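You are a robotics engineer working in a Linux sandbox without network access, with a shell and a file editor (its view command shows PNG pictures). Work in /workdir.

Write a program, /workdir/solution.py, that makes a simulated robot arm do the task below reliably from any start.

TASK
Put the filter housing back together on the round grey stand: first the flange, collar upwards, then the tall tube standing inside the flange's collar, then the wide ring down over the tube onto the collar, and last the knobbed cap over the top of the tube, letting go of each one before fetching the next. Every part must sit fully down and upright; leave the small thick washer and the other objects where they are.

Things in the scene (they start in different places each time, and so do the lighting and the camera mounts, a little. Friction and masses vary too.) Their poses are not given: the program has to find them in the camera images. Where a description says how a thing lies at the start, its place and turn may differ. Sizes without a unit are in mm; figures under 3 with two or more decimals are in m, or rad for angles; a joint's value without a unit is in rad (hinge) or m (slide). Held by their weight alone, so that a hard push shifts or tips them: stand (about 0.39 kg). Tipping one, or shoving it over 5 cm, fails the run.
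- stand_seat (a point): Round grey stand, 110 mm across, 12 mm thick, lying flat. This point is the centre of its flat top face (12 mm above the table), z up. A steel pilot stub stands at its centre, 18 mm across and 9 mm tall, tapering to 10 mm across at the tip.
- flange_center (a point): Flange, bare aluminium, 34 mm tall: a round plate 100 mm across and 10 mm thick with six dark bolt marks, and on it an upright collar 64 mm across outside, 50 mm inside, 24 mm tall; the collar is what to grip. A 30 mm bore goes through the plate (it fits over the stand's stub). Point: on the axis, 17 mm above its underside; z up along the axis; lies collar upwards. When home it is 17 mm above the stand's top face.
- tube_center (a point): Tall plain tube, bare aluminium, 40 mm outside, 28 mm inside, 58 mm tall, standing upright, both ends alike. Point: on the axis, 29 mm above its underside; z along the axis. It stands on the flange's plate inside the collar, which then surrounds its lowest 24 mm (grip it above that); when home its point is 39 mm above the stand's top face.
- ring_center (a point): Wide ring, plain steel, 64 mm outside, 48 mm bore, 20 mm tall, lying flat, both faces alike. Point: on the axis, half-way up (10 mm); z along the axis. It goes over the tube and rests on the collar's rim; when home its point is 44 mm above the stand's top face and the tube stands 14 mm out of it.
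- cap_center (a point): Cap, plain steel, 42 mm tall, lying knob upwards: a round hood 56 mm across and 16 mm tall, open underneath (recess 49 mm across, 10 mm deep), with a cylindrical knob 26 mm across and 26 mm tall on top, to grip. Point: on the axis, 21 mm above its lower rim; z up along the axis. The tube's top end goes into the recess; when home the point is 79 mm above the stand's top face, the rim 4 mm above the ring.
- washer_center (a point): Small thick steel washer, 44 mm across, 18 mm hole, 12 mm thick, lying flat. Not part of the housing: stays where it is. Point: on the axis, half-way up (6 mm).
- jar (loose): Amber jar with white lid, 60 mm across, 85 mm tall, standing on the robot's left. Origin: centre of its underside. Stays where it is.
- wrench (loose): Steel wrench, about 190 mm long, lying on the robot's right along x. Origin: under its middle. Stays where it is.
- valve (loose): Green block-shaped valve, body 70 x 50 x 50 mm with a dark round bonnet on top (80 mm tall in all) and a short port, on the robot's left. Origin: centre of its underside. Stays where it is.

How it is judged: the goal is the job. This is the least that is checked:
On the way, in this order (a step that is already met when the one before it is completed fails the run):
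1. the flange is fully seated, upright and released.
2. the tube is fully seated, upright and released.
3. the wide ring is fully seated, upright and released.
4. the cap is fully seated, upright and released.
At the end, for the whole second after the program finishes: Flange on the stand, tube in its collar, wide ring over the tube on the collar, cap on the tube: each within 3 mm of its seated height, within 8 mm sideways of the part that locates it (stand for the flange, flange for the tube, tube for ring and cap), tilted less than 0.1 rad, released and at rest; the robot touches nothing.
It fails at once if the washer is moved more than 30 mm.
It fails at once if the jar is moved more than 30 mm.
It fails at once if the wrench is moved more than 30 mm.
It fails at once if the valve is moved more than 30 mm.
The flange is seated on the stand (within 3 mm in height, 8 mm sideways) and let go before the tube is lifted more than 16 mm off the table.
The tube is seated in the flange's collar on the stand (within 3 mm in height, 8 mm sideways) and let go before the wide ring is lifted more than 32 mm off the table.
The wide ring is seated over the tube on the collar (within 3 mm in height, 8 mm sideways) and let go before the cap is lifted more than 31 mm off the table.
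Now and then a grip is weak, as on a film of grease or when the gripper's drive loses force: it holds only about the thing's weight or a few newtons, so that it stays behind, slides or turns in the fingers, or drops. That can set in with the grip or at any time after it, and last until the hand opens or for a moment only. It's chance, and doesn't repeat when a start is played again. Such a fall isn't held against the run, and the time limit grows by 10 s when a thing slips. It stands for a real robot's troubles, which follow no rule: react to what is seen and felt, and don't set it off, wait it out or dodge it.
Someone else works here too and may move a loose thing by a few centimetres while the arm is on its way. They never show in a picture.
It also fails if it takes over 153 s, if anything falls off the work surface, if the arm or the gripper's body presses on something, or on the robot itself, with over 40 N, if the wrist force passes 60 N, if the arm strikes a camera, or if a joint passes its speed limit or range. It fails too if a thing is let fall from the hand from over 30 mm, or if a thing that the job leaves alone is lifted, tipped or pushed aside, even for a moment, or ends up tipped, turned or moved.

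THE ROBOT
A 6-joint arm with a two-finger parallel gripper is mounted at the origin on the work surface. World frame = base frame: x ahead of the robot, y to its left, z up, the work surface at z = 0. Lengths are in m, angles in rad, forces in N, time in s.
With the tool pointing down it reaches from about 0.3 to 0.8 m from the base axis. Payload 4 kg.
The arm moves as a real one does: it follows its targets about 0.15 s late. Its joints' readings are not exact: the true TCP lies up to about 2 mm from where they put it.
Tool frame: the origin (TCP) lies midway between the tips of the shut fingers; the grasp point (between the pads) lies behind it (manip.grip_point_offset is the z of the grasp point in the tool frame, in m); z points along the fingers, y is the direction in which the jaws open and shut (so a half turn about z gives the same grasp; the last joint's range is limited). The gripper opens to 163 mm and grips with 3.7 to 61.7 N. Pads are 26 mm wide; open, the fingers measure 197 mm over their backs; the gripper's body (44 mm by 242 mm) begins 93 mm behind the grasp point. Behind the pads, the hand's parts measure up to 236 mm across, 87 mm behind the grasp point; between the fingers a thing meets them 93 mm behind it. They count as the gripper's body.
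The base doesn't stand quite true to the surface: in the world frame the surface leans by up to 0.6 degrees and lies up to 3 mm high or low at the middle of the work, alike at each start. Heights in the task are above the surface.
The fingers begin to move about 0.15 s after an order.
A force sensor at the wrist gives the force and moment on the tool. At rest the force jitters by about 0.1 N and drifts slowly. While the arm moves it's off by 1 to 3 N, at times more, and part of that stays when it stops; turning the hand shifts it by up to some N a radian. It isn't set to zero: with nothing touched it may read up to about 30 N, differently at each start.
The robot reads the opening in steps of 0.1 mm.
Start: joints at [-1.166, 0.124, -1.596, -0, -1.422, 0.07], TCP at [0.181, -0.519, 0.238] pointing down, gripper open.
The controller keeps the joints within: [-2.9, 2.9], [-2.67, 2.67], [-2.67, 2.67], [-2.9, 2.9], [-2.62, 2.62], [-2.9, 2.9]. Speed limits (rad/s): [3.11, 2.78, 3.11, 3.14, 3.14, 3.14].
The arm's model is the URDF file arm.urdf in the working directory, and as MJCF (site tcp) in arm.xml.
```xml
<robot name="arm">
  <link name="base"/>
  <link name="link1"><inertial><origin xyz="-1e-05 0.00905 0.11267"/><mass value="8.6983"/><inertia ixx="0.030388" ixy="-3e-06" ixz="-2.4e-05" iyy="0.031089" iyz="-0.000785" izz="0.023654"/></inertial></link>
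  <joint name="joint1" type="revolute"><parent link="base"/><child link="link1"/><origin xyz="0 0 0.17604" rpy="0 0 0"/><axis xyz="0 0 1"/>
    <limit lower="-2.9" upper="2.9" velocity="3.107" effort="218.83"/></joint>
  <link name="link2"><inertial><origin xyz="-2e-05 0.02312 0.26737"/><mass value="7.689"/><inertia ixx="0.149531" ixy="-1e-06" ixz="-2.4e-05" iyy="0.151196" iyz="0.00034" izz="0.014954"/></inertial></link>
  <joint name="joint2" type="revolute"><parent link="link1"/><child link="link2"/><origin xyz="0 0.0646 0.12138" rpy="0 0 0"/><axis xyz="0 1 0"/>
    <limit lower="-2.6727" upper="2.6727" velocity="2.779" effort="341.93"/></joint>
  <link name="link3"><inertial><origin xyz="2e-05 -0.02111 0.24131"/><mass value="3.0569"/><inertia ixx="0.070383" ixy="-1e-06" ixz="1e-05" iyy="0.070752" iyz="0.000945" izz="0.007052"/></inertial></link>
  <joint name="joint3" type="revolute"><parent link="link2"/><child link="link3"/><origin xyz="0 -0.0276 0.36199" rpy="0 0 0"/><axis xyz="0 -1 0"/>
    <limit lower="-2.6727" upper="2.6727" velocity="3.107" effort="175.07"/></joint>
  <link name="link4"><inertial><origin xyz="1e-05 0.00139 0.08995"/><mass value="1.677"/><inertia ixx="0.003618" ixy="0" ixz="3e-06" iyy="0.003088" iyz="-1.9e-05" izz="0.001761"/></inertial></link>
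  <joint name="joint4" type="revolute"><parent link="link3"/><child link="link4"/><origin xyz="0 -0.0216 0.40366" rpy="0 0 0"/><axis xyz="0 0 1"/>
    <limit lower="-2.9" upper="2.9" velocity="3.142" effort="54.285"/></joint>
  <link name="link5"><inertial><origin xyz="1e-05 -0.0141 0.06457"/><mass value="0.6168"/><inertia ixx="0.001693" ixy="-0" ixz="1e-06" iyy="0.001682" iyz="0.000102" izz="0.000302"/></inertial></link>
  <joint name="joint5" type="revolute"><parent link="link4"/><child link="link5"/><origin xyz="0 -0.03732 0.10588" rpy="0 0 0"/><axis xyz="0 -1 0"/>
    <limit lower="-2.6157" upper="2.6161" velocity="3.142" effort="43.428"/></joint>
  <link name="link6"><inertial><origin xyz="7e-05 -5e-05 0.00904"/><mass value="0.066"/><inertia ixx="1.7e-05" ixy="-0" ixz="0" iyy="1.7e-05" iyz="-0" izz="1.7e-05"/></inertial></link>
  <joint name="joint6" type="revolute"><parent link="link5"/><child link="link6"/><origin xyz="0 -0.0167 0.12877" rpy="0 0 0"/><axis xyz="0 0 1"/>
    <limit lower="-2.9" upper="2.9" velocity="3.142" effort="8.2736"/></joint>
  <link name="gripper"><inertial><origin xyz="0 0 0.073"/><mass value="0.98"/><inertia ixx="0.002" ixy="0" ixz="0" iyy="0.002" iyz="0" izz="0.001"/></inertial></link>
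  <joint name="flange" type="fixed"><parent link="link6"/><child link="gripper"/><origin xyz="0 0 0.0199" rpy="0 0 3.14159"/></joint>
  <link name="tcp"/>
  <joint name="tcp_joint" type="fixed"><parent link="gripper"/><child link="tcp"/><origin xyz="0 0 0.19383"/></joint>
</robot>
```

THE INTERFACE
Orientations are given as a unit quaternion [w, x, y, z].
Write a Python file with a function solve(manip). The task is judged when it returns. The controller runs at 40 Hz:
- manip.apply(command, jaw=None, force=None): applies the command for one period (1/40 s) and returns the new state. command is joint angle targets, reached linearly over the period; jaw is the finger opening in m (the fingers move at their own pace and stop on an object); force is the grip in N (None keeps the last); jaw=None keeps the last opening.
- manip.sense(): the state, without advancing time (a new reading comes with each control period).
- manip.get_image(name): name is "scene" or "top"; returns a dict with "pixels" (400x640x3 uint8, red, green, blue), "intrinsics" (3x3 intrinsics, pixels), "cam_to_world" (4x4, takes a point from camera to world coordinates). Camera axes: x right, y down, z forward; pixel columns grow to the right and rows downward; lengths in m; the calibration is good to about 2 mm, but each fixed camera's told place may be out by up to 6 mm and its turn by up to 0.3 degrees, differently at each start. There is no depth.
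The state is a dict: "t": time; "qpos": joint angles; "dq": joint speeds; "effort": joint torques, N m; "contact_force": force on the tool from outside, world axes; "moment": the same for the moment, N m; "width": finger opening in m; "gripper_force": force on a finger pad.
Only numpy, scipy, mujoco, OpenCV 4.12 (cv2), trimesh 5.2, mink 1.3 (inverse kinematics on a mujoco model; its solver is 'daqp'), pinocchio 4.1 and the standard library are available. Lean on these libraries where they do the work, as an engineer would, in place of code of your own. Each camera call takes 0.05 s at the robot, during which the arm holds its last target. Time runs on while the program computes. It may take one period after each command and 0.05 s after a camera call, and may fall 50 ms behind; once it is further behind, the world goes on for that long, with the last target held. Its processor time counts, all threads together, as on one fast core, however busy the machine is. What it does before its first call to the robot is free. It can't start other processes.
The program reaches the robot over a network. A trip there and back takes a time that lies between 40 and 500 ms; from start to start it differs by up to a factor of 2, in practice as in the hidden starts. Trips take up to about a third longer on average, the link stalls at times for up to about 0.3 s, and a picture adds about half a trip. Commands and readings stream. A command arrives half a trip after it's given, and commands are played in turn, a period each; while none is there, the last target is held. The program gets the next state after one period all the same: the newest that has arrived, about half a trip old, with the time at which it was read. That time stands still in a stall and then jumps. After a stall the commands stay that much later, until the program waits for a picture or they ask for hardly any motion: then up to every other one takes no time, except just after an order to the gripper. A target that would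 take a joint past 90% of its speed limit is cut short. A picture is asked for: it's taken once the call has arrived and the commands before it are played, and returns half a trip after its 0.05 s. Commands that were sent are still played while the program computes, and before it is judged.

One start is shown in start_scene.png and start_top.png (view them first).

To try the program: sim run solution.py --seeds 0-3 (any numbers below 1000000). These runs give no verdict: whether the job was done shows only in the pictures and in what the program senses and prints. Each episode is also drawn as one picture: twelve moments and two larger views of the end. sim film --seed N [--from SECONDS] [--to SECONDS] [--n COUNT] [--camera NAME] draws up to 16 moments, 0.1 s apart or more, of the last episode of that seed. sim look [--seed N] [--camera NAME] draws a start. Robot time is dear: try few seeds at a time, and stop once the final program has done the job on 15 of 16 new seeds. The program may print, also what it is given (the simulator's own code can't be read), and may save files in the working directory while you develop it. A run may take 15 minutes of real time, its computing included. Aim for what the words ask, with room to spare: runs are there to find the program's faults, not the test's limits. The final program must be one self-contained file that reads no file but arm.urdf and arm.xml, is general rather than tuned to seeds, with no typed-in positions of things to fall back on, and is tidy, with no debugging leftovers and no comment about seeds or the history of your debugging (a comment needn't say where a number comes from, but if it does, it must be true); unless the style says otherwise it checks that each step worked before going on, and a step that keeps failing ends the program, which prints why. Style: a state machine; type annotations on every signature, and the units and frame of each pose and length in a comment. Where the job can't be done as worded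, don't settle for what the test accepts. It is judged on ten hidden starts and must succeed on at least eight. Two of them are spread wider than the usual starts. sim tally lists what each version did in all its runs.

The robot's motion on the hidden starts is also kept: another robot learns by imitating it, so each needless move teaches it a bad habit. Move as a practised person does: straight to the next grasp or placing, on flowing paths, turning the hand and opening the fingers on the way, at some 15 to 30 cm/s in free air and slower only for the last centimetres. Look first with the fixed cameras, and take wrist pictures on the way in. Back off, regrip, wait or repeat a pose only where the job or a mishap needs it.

View /workdir/start_scene.png

View /workdir/start_top.png

```bash
cd /workdir; ls -la; cat arm.xml; sim --help; sim run --help; sim look --help; sim film --help; nproc; python -V
```

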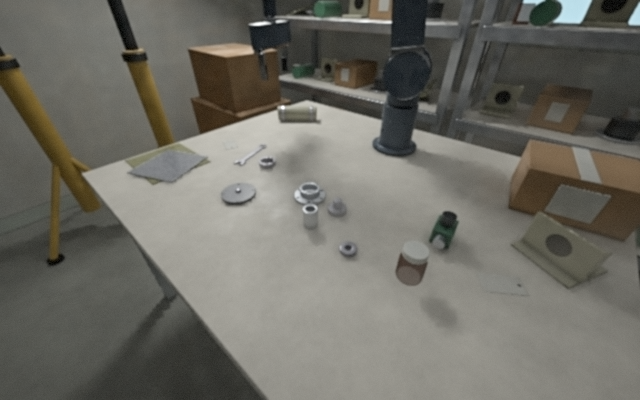

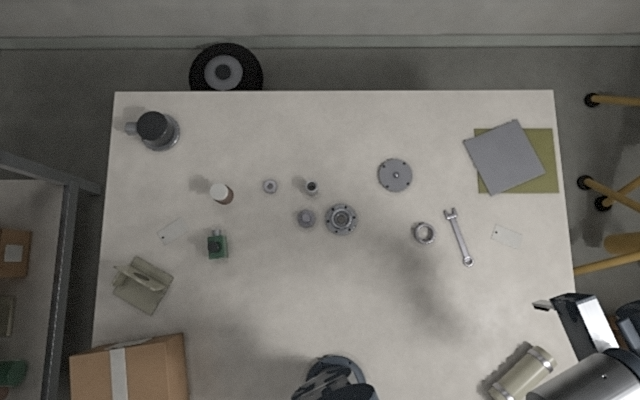

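```text
total 648
drwxr-xr-x  3 agent agent   4096 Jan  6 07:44 .
drwxr-xr-x 23 root  root    4096 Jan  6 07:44 ..
-rw-r--r--  1 agent agent   3061 Jan  1  1970 arm.urdf
-rw-r--r--  1 agent agent   2092 Jan  1  1970 arm.xml
drwxr-xr-x  2 agent agent   4096 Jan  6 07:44 pics
-rw-r--r--  1 agent agent 315379 Jan  1  1970 start_scene.png
-rw-r--r--  1 agent agent 324506 Jan  1  1970 start_top.png
<mujoco model="arm">
  <compiler angle="radian" eulerseq="XYZ"/>
  <worldbody>
    <body name="link1" pos="0 0 0.17604" euler="0 0 0">
      <joint name="joint1" axis="0 0 1" range="-2.9 2.9" armature="6.97"/>
      <inertial pos="-1e-05 0.00905 0.11267" mass="8.6983" fullinertia="0.030388 0.031089 0.023654 -3e-06 -2.4e-05 -0.000785"/>
      <body name="link2" pos="0 0.0646 0.12138" euler="0 0 0">
        <joint name="joint2" axis="0 1 0" range="-2.6727 2.6727" armature="19"/>
        <inertial pos="-2e-05 0.02312 0.26737" mass="7.689" fullinertia="0.149531 0.151196 0.014954 -1e-06 -2.4e-05 0.00034"/>
        <body name="link3" pos="0 -0.0276 0.36199" euler="0 0 0">
          <joint name="joint3" axis="0 -1 0" range="-2.6727 2.6727" armature="6.48"/>
          <inertial pos="2e-05 -0.02111 0.24131" mass="3.0569" fullinertia="0.070383 0.070752 0.007052 -1e-06 1e-05 0.000945"/>
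          <body name="link4" pos="0 -0.0216 0.40366" euler="0 0 0">
            <joint name="joint4" axis="0 0 1" range="-2.9 2.9" armature="0.36"/>
            <inertial pos="1e-05 0.00139 0.08995" mass="1.677" fullinertia="0.003618 0.003088 0.001761 0 3e-06 -1.9e-05"/>
            <body name="link5" pos="0 -0.03732 0.10588" euler="0 0 0">
              <joint name="joint5" axis="0 -1 0" range="-2.6157 2.6161" armature="0.337"/>
              <inertial pos="1e-05 -0.0141 0.06457" mass="0.6168" fullinertia="0.001693 0.001682 0.000302 -0 1e-06 0.000102"/>
              <body name="link6" pos="0 -0.0167 0.12877" euler="0 0 0">
                <joint name="joint6" axis="0 0 1" range="-2.9 2.9" armature="0.021"/>
                <inertial pos="7e-05 -5e-05 0.00904" mass="0.066" fullinertia="1.7e-05 1.7e-05 1.7e-05 -0 0 -0"/>
                <body name="gripper" pos="0 0 0.0199" euler="0 0 3.14159">
                  <inertial pos="0 0 0.073" mass="0.98" diaginertia="0.002 0.002 0.001"/>
                  <site name="tcp" pos="0 0 0.19383"/>
                </body>
              </body>
            </body>
          </body>
        </body>
      </body>
    </body>
  </worldbody>
</mujoco>usage: sim [-h] {run,look,film,tally} ...

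positional arguments:
  {run,look,film,tally}

options:
  -h, --help            show this help message and exit
usage: sim run [-h] [--seeds SEEDS] [--film] program

positional arguments:
  program

options:
  -h, --help     show this help message and exit
  --seeds SEEDS
  --film
usage: sim look [-h] [--seed SEED] [--camera CAMERA]

options:
  -h, --help       show this help message and exit
  --seed SEED
  --camera CAMERA
usage: sim film [-h] [--seed SEED] [--from START] [--to STOP] [--n N]
                [--camera CAMERA]

options:
  -h, --help       show this help message and exit
  --seed SEED
  --from START
  --to STOP
  --n N
  --camera CAMERA
4
Python 3.13.15
```

```bash
cd /workdir; mkdir -p data; cat > grab.py <<'E'
import numpy as np, pickle, time, os
def solve(manip):
    print([a for a in dir(manip) if not a.startswith('_')], manip.grip_point_offset)
    s=manip.sense(); print(s)
    out=[]
    for k in range(3):
        for n in ("top","scene"):
            im=manip.get_image(n); out.append((n,im)); print(manip.sense()['t'])
    for n,im in out[:2]: print(n,{k:v for k,v in im.items() if k!='pixels'})
    pickle.dump(out,open('/workdir/data/g_%d.pkl'%(time.time()*1000),'wb'))
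E
time sim run grab.py --seeds 0-1; ls data pics
```

```text
seed 0: ran (2.22 s)
  peaks (forces smoothed over 0.04 s; joint_speed as a share of its limit): {'wrist_N': 0.03, 'joint_speed': 0.0}
  printed:
    ['Unreachable', 'apply', 'get_image', 'grip_point_offset', 'sense'] -0.0115
    {'t': 0.0, 'qpos': array([-1.16571046e+00,  1.24342868e-01, -1.59600541e+00,  4.91047428e-05,
           -1.42179921e+00,  7.02850662e-02]), 'dq': array([ 0.0005742 , -0.00046687, -0.00109439, -0.00052813, -0.00069448,
           -0.000334  ]), 'effort': array([ 2.85694893e-01, -3.76472371e+01,  3.02141114e+01, -8.29526929e-01,
           -7.72267205e-03,  4.23322474e-03]), 'contact_force': array([ 2.8929901 ,  5.25348115, -8.78000669]), 'moment': array([ 0.17646816, -0.01477656,  0.04987872]), 'gripper_force': 0.0, 'width': 0.16332}
    0.1167
    0.2583
    0.45
    0.5917
    0.7417
    0.8833
    top {'intrinsics': array([[376.57380876,   0.        , 317.05077861],
           [  0.        , 376.57380876, 199.18541939],
           [  0.        ,   0.        ,   1.        ]]), 'cam_to_world': array([[-0.00727665, -0.98728616,  0.15878629,  0.37791715],
           [-0.99992538,  0.00562585, -0.01084345,  0.03728475],
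           [ 0.00981228, -0.15885335, -0.98725343,  1.18048704],
           [ 0.        ,  0.        ,  0.        ,  1.        ]])}
    scene {'intrinsics': array([[268.21325456,   0.        , 317.5690418 ],
           [  0.        , 268.21325456, 198.40132742],
           [  0.        ,   0.        ,   1.        ]]), 'cam_to_world': array([[-0.68961218,  0.44609679, -0.57046708,  0.99062241],
           [ 0.72415094,  0.43170551, -0.53780644,  0.45926277],
           [ 0.00636005, -0.78398215, -0.62075079,  0.52871577],
           [ 0.        ,  0.        ,  0.        ,  1.        ]])}
seed 1: ran (2.4 s)
  peaks (forces smoothed over 0.04 s; joint_speed as a share of its limit): {'wrist_N': 0.03, 'joint_speed': 0.0}
  printed:
    ['Unreachable', 'apply', 'get_image', 'grip_point_offset', 'sense'] -0.0115
    {'t': 0.0, 'qpos': array([-1.16570350e+00,  1.24349243e-01, -1.59601511e+00,  4.21811279e-05,
           -1.42179724e+00,  7.03034644e-02]), 'dq': array([-3.14620750e-04,  1.59685668e-04, -9.04822573e-04, -4.66878144e-05,
            1.77884439e-03,  7.87488246e-04]), 'effort': array([ 2.87999809e-01, -3.76611749e+01,  3.02193720e+01, -8.27948455e-01,
            4.02266837e-03,  9.87963926e-03]), 'contact_force': array([ 0.69755651, -5.22707376, -2.26994628]), 'moment': array([0.01681828, 0.00134414, 0.0107816 ]), 'gripper_force': 0.0, 'width': 0.16332}
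    0.1333
    0.325
    0.5
    0.6917
    0.8667
    1.0583
    top {'intrinsics': array([[376.57380876,   0.        , 317.05077861],
           [  0.        , 376.57380876, 199.18541939],
           [  0.        ,   0.        ,   1.        ]]), 'cam_to_world': array([[-0.01989377, -0.98570923,  0.16727689,  0.36052856],
           [-0.99979466,  0.01896783, -0.00713141,  0.04802557],
           [ 0.00385661, -0.16738441, -0.98588416,  1.20155857],
           [ 0.        ,  0.        ,  0.        ,  1.        ]])}
    scene {'intrinsics': array([[268.21325456,   0.        , 317.5690418 ],
           [  0.        , 268.21325456, 198.40132742],
           [  0.        ,   0.        ,   1.        ]]), 'cam_to_world': array([[-0.65858644,  0.45443938, -0.59979059,  0.99320236],
           [ 0.75249289,  0.40225364, -0.52148486,  0.43754309],
           [ 0.00428469, -0.79478101, -0.60688119,  0.4904985 ],
           [ 0.        ,  0.        ,  0.        ,  1.        ]])}
2 run
data:
g_1799221546928.pkl
g_1799221547009.pkl

pics:

real	0m4.733s
user	0m0.027s
sys	0m0.011s
```

```bash
cd /workdir; sim run grab.py --seeds 2-11 | grep -c ran; ls data; cat > v.py <<'E'
import pickle,glob,cv2,numpy as np
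fs=sorted(glob.glob('data/g_*.pkl'))
D=[pickle.load(open(f,'rb')) for f in fs]
cv2.imwrite('pics/tops.png',np.vstack([np.hstack([D[3*r+c][0][1]['pixels'][:,:,::-1] for c in range(3)]) for r in range(4)]))
cv2.imwrite('pics/scenes.png',np.vstack([np.hstack([D[3*r+c][1][1]['pixels'][:,:,::-1] for c in range(3)]) for r in range(4)]))
t=D[0][0][1]['pixels'][130:290,190:490,::-1]; s=D[0][1][1]['pixels'][130:290,190:490,::-1]
cv2.imwrite('pics/z.png',cv2.resize(np.vstack([t,s]),None,fx=5,fy=5,interpolation=cv2.INTER_CUBIC))
a=D[0][0][1]['pixels'].astype(float);b=D[0][2][1]['pixels'].astype(float)
print((a-b).std(axis=(0,1)),(a-b).mean())
E
python v.py
```

View /workdir/pics/tops.png

View /workdir/pics/scenes.png

View /workdir/pics/z.png

```text
10
g_1799221546928.pkl
g_1799221547009.pkl
g_1799221561114.pkl
g_1799221561147.pkl
g_1799221561151.pkl
g_1799221561210.pkl
g_1799221566217.pkl
g_1799221566581.pkl
g_1799221566602.pkl
g_1799221566605.pkl
g_1799221570821.pkl
g_1799221570905.pkl
[3.06289001 3.06636115 3.05762127] 0.0037994791666666667
```

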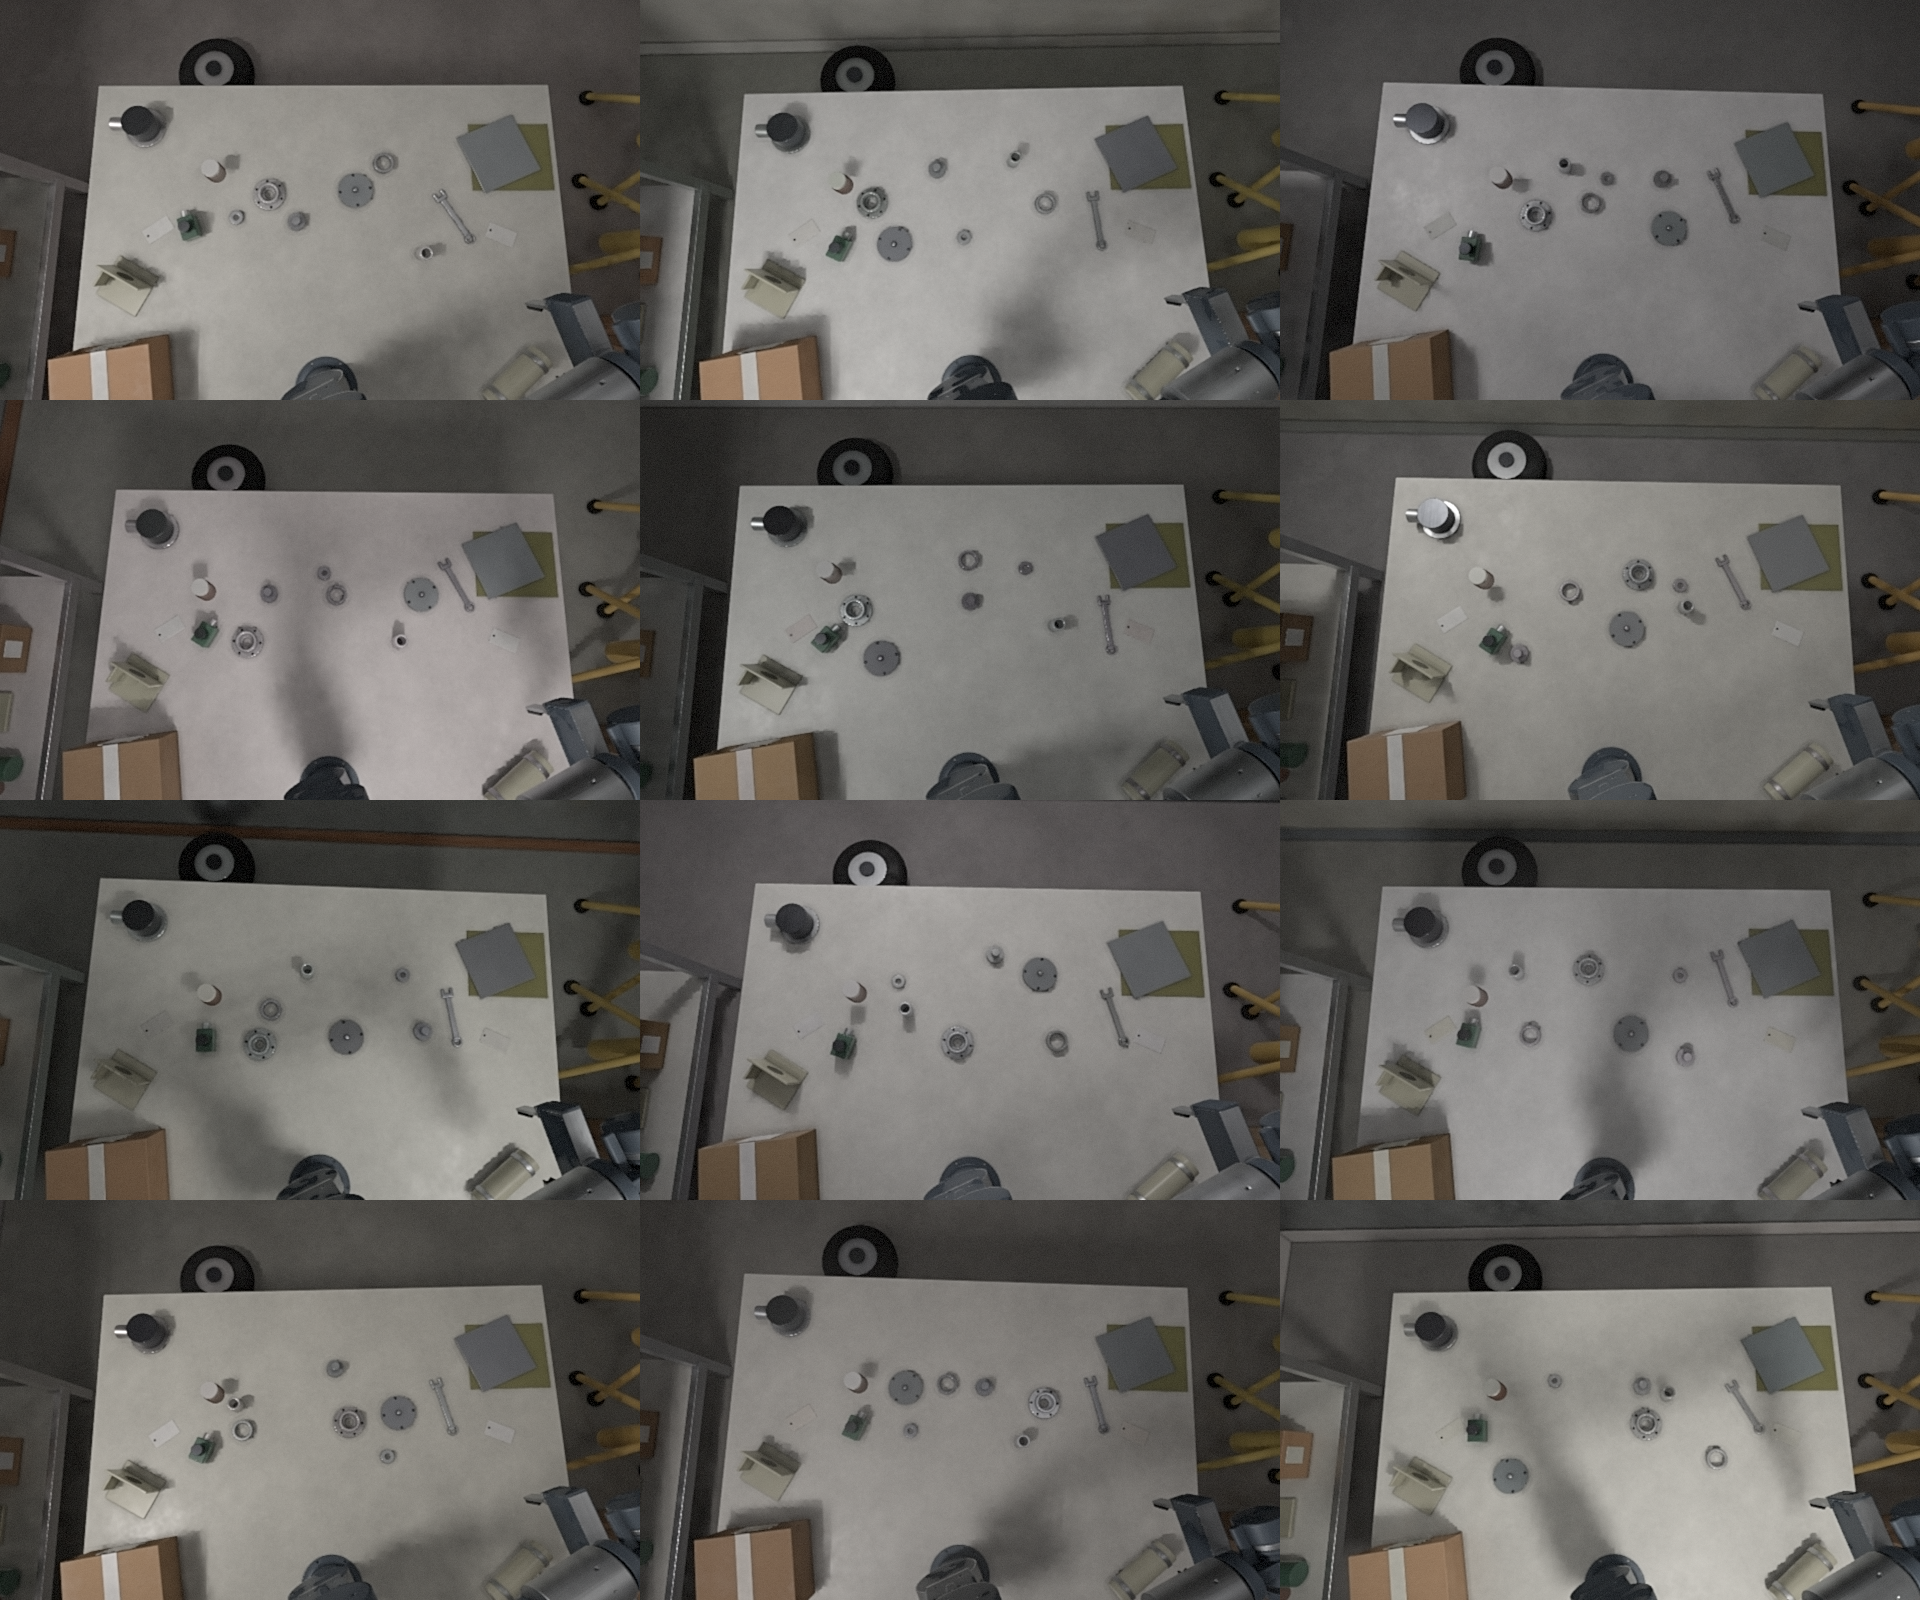

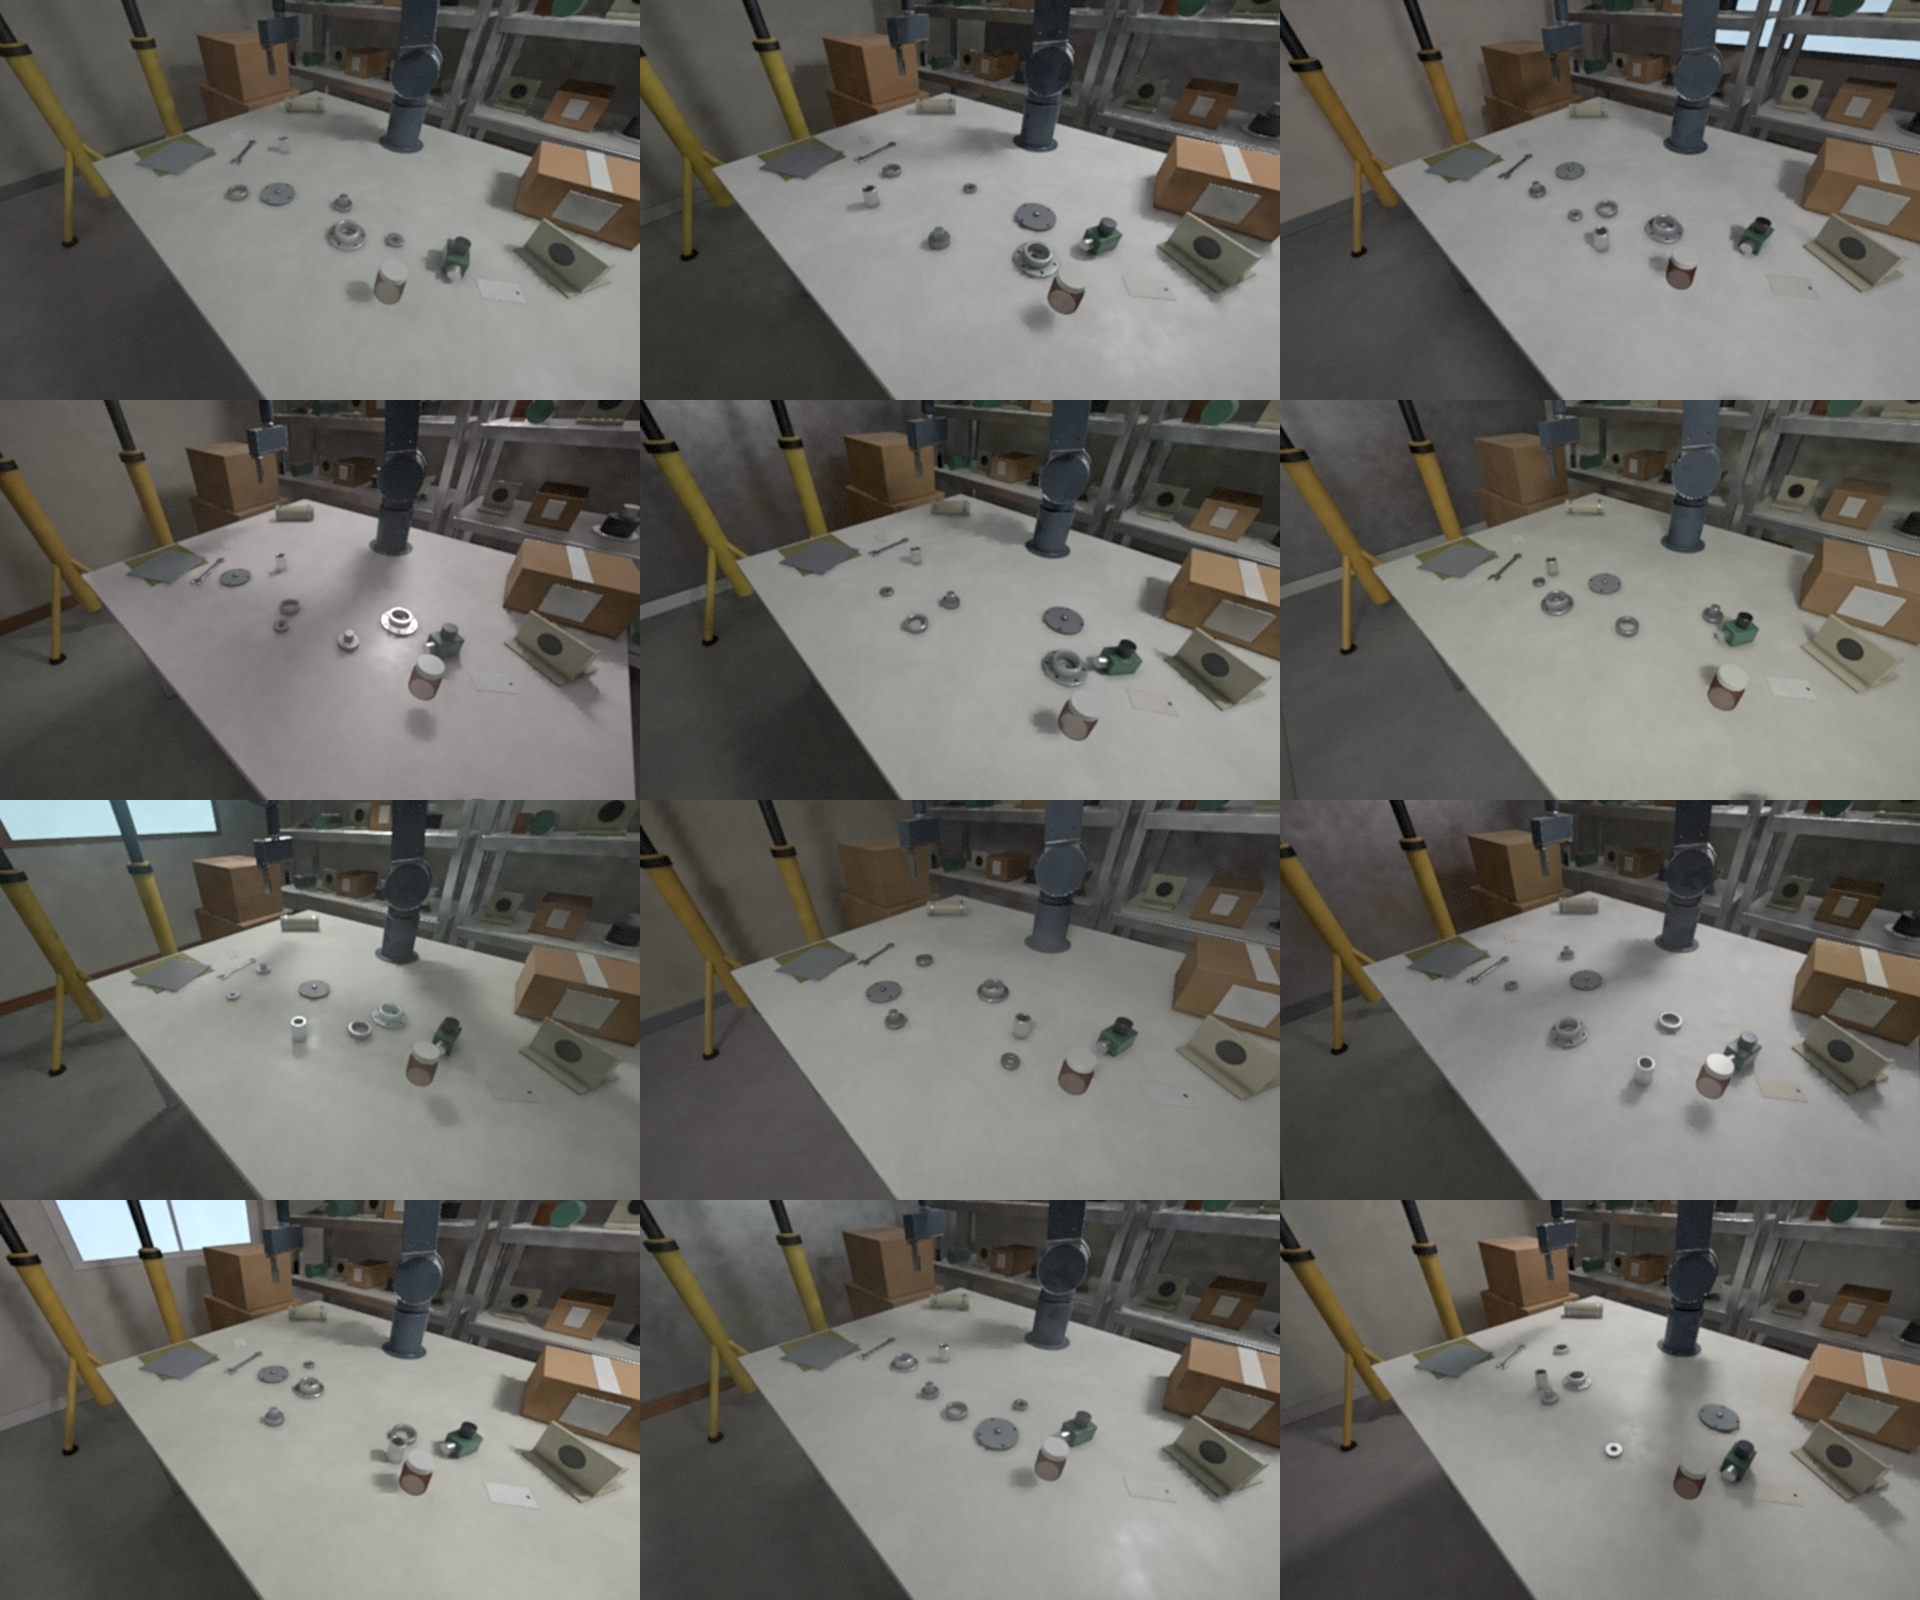

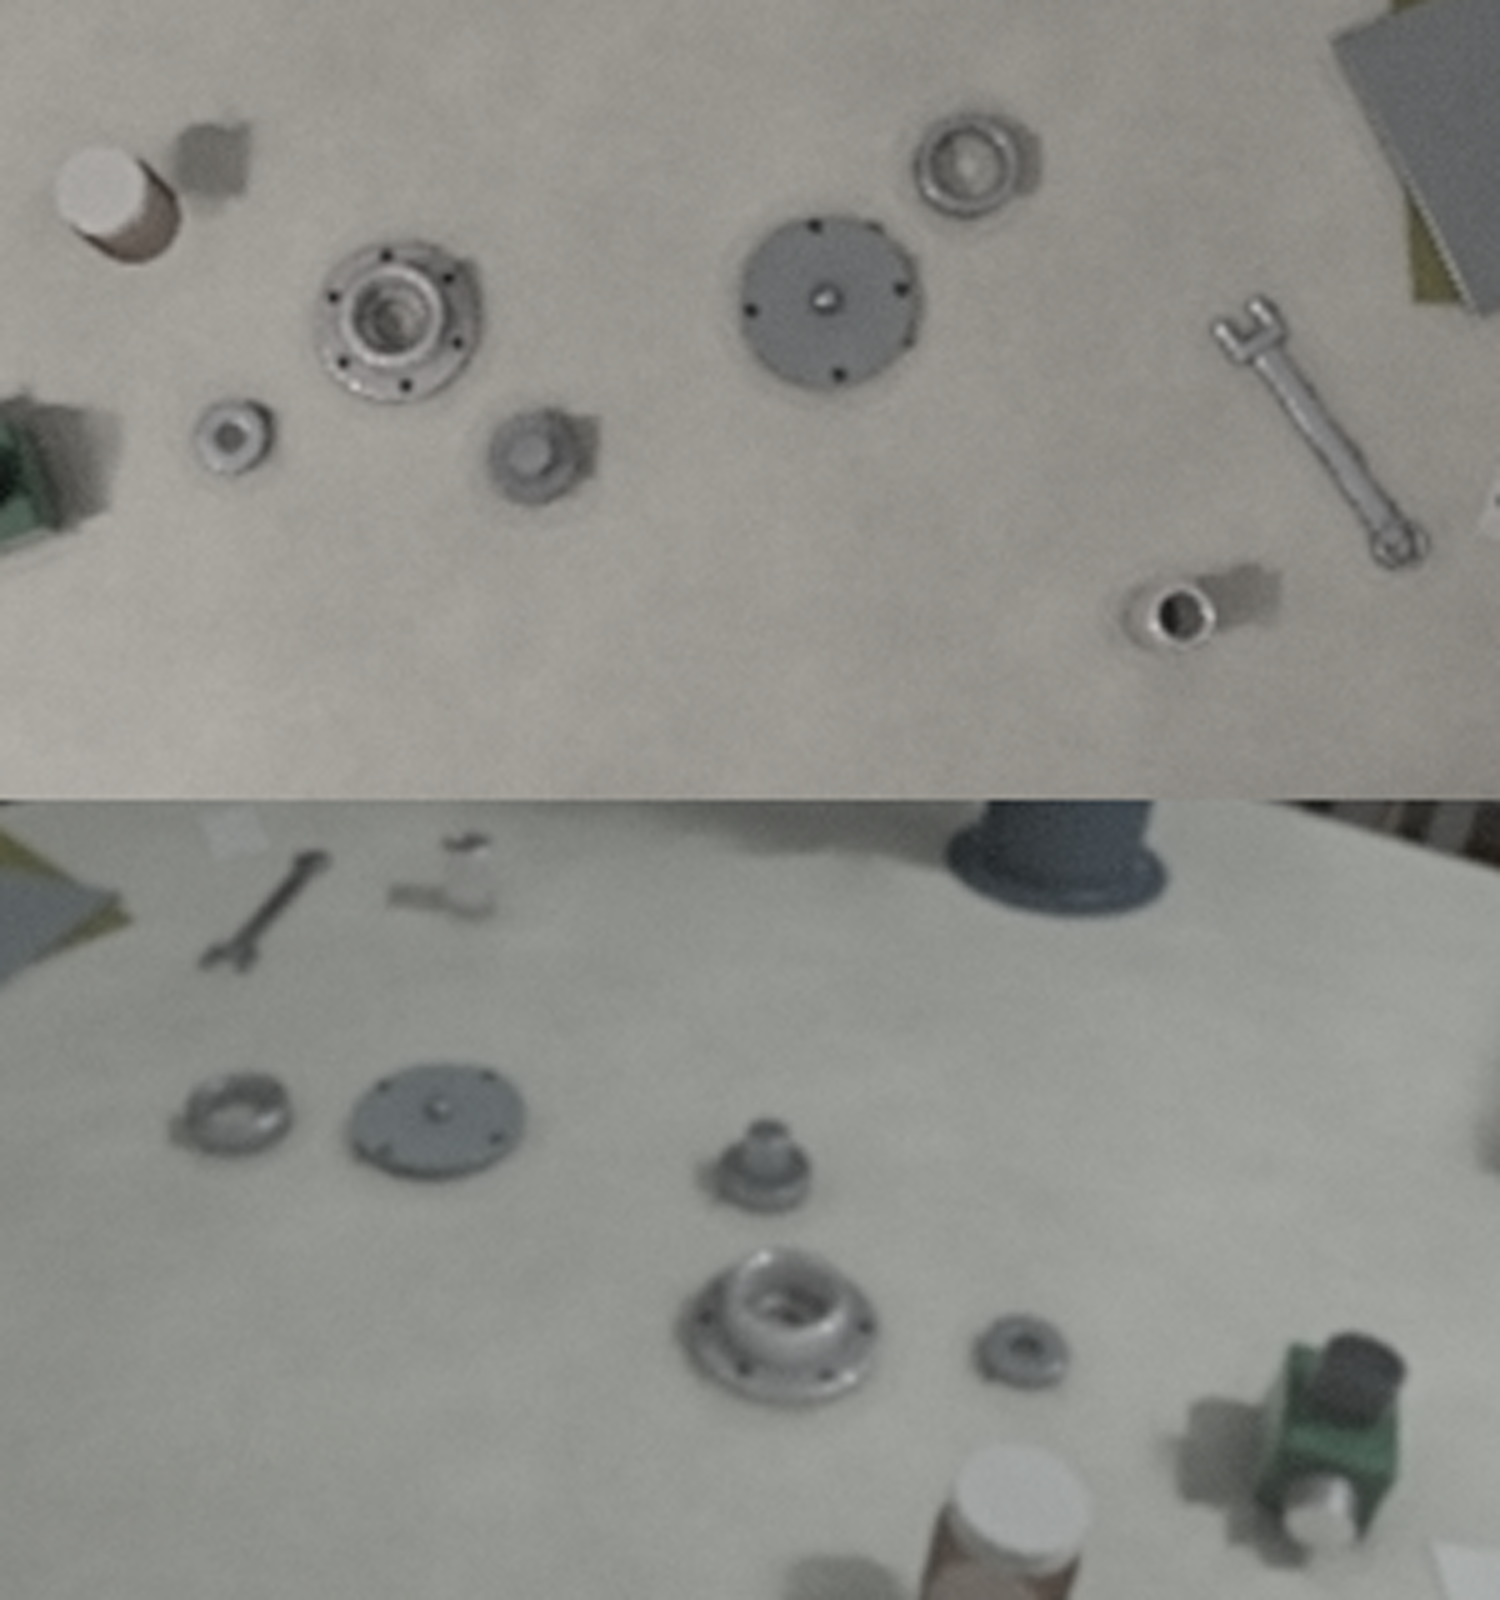

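```bash
cd /workdir; cat > cal.py <<'E'
import numpy as np, pickle, time, mujoco, mink
m=mujoco.MjModel.from_xml_path('arm.xml'); cfg=mink.Configuration(m); d=mujoco.MjData(m)
task=mink.FrameTask('tcp','site',1.0,1.0)
def fk(q):
    d.qpos[:]=q; mujoco.mj_kinematics(m,d); return d.site_xpos[0].copy(), d.site_xmat[0].reshape(3,3).copy()
def Rd(yaw):
    c,s=np.cos(yaw),np.sin(yaw); return np.array([[c,s,0],[s,-c,0],[0,0,-1.]])
def ik(p,yaw):
    task.set_target(mink.SE3.from_rotation_and_translation(mink.SO3.from_matrix(Rd(yaw)),p))
    for _ in range(3): cfg.integrate_inplace(mink.solve_ik(cfg,[task],1.0,'daqp',damping=1e-9),1.0)
    return cfg.q.copy()
def solve(manip):
    s=manip.sense(); cfg.update(s['qpos']); p,R=fk(s['qpos']); print(p,R)
    cur=np.r_[p,np.arctan2(R[1,0],R[0,0])]; log=[]; pics=[]
    def step(x,jaw=None):
        q=ik(x[:3],x[3]); s=manip.apply(q,jaw=jaw); log.append((x.copy(),q,s)); return s
    def go(x,jaw=None,v=0.25):
        nonlocal cur
        x=np.array(x,float); T=max(0.5,1.5*np.linalg.norm((x-cur)[:3])/v,abs(x[3]-cur[3])/1.0); n=int(T*40)
        for i in range(1,n+1):
            u=i/n; step(cur+(x-cur)*(10*u**3-15*u**4+6*u**5),jaw)
        cur=x
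    def hold(n,jaw=None):
        return [step(cur,jaw) for _ in range(n)]
    def snap():
        hold(16); pics.append((manip.sense(),manip.get_image('top'),manip.get_image('scene')))
    y0=cur[3]; print('yaw0',y0)
    b=y0+1.166
    snap()
    for x,j in [((.5,-.25,.13,b-.4),.1),((.55,0,.13,b),.1),((.55,0,.13,b+1.57),.1),((.6,.2,.13,b+.7),.06),((.74,.25,.2,b+.7),.12),((.74,.25,.2,b-.87),.12),((.74,.25,.2,b),.0)]:
        go(x,j); snap()
    for xy in [(.74,.0),(.76,-.25),(.33,-.2),(.33,.12)]:
        go((cur[0],cur[1],.13,b),0); go((*xy,.13,b),0); go((*xy,.014,b)); S=hold(12); f0=np.mean([s['contact_force'] for s in S[-5:]],0)
        for i in range(200):
            cur[2]-=0.00015; s=step(cur)
            if s['contact_force'][2]-f0[2]>4: break
        S=hold(12); print(xy,cur[2],fk(S[-1]['qpos'])[0],S[-1]['contact_force']-f0)
        snap()
    go((cur[0],cur[1],.13,b),0)
    pickle.dump((log,pics),open('/workdir/data/c_%d.pkl'%(time.time()*1000),'wb'))
E
sim run cal.py --seeds 0; ls . pics data
```

```text
seed 0: ran (43.1 s)
  peaks (forces smoothed over 0.04 s; joint_speed as a share of its limit): {'wrist_N': 43.17, 'joint_speed': 0.59}
  printed:
    [ 0.18070591 -0.51937502  0.23819368] [[ 3.28576598e-01 -9.44477310e-01 -1.74029330e-04]
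     [-9.44477162e-01 -3.28576644e-01  5.29070788e-04]
     [-5.56877328e-04 -9.47355218e-06 -9.99999845e-01]]
    yaw0 -1.2360001727010363
    (0.74, 0.0) 0.002149999999999968 [7.40029979e-01 1.11091862e-05 3.46962174e-03] [-2.90145828  0.5671338  11.54309712]
    (0.76, -0.25) 0.003949999999999967 [ 0.76002531 -0.25002213  0.00548324] [-2.72214525  2.82231747 12.00413492]
    (0.33, -0.2) 0.004999999999999967 [ 0.32999428 -0.20009382  0.00658511] [-6.55047487  6.29827301 42.90738578]
    (0.33, 0.12) 0.0027499999999999677 [0.33003065 0.11998416 0.00399704] [-6.23671771  0.21259074 38.33942615]
seed 0 drawn, picture: /workdir/pics/film_13_0.png
1 run
.:
arm.urdf
arm.xml
cal.py
data
grab.py
pics
start_scene.png
start_top.png
v.py

data:
c_1799221691612.pkl
g_1799221546928.pkl
g_1799221547009.pkl
g_1799221561114.pkl
g_1799221561147.pkl
g_1799221561151.pkl
g_1799221561210.pkl
g_1799221566217.pkl
g_1799221566581.pkl
g_1799221566602.pkl
g_1799221566605.pkl
g_1799221570821.pkl
g_1799221570905.pkl

pics:
film_13_0.png
scenes.png
tops.png
z.png
```

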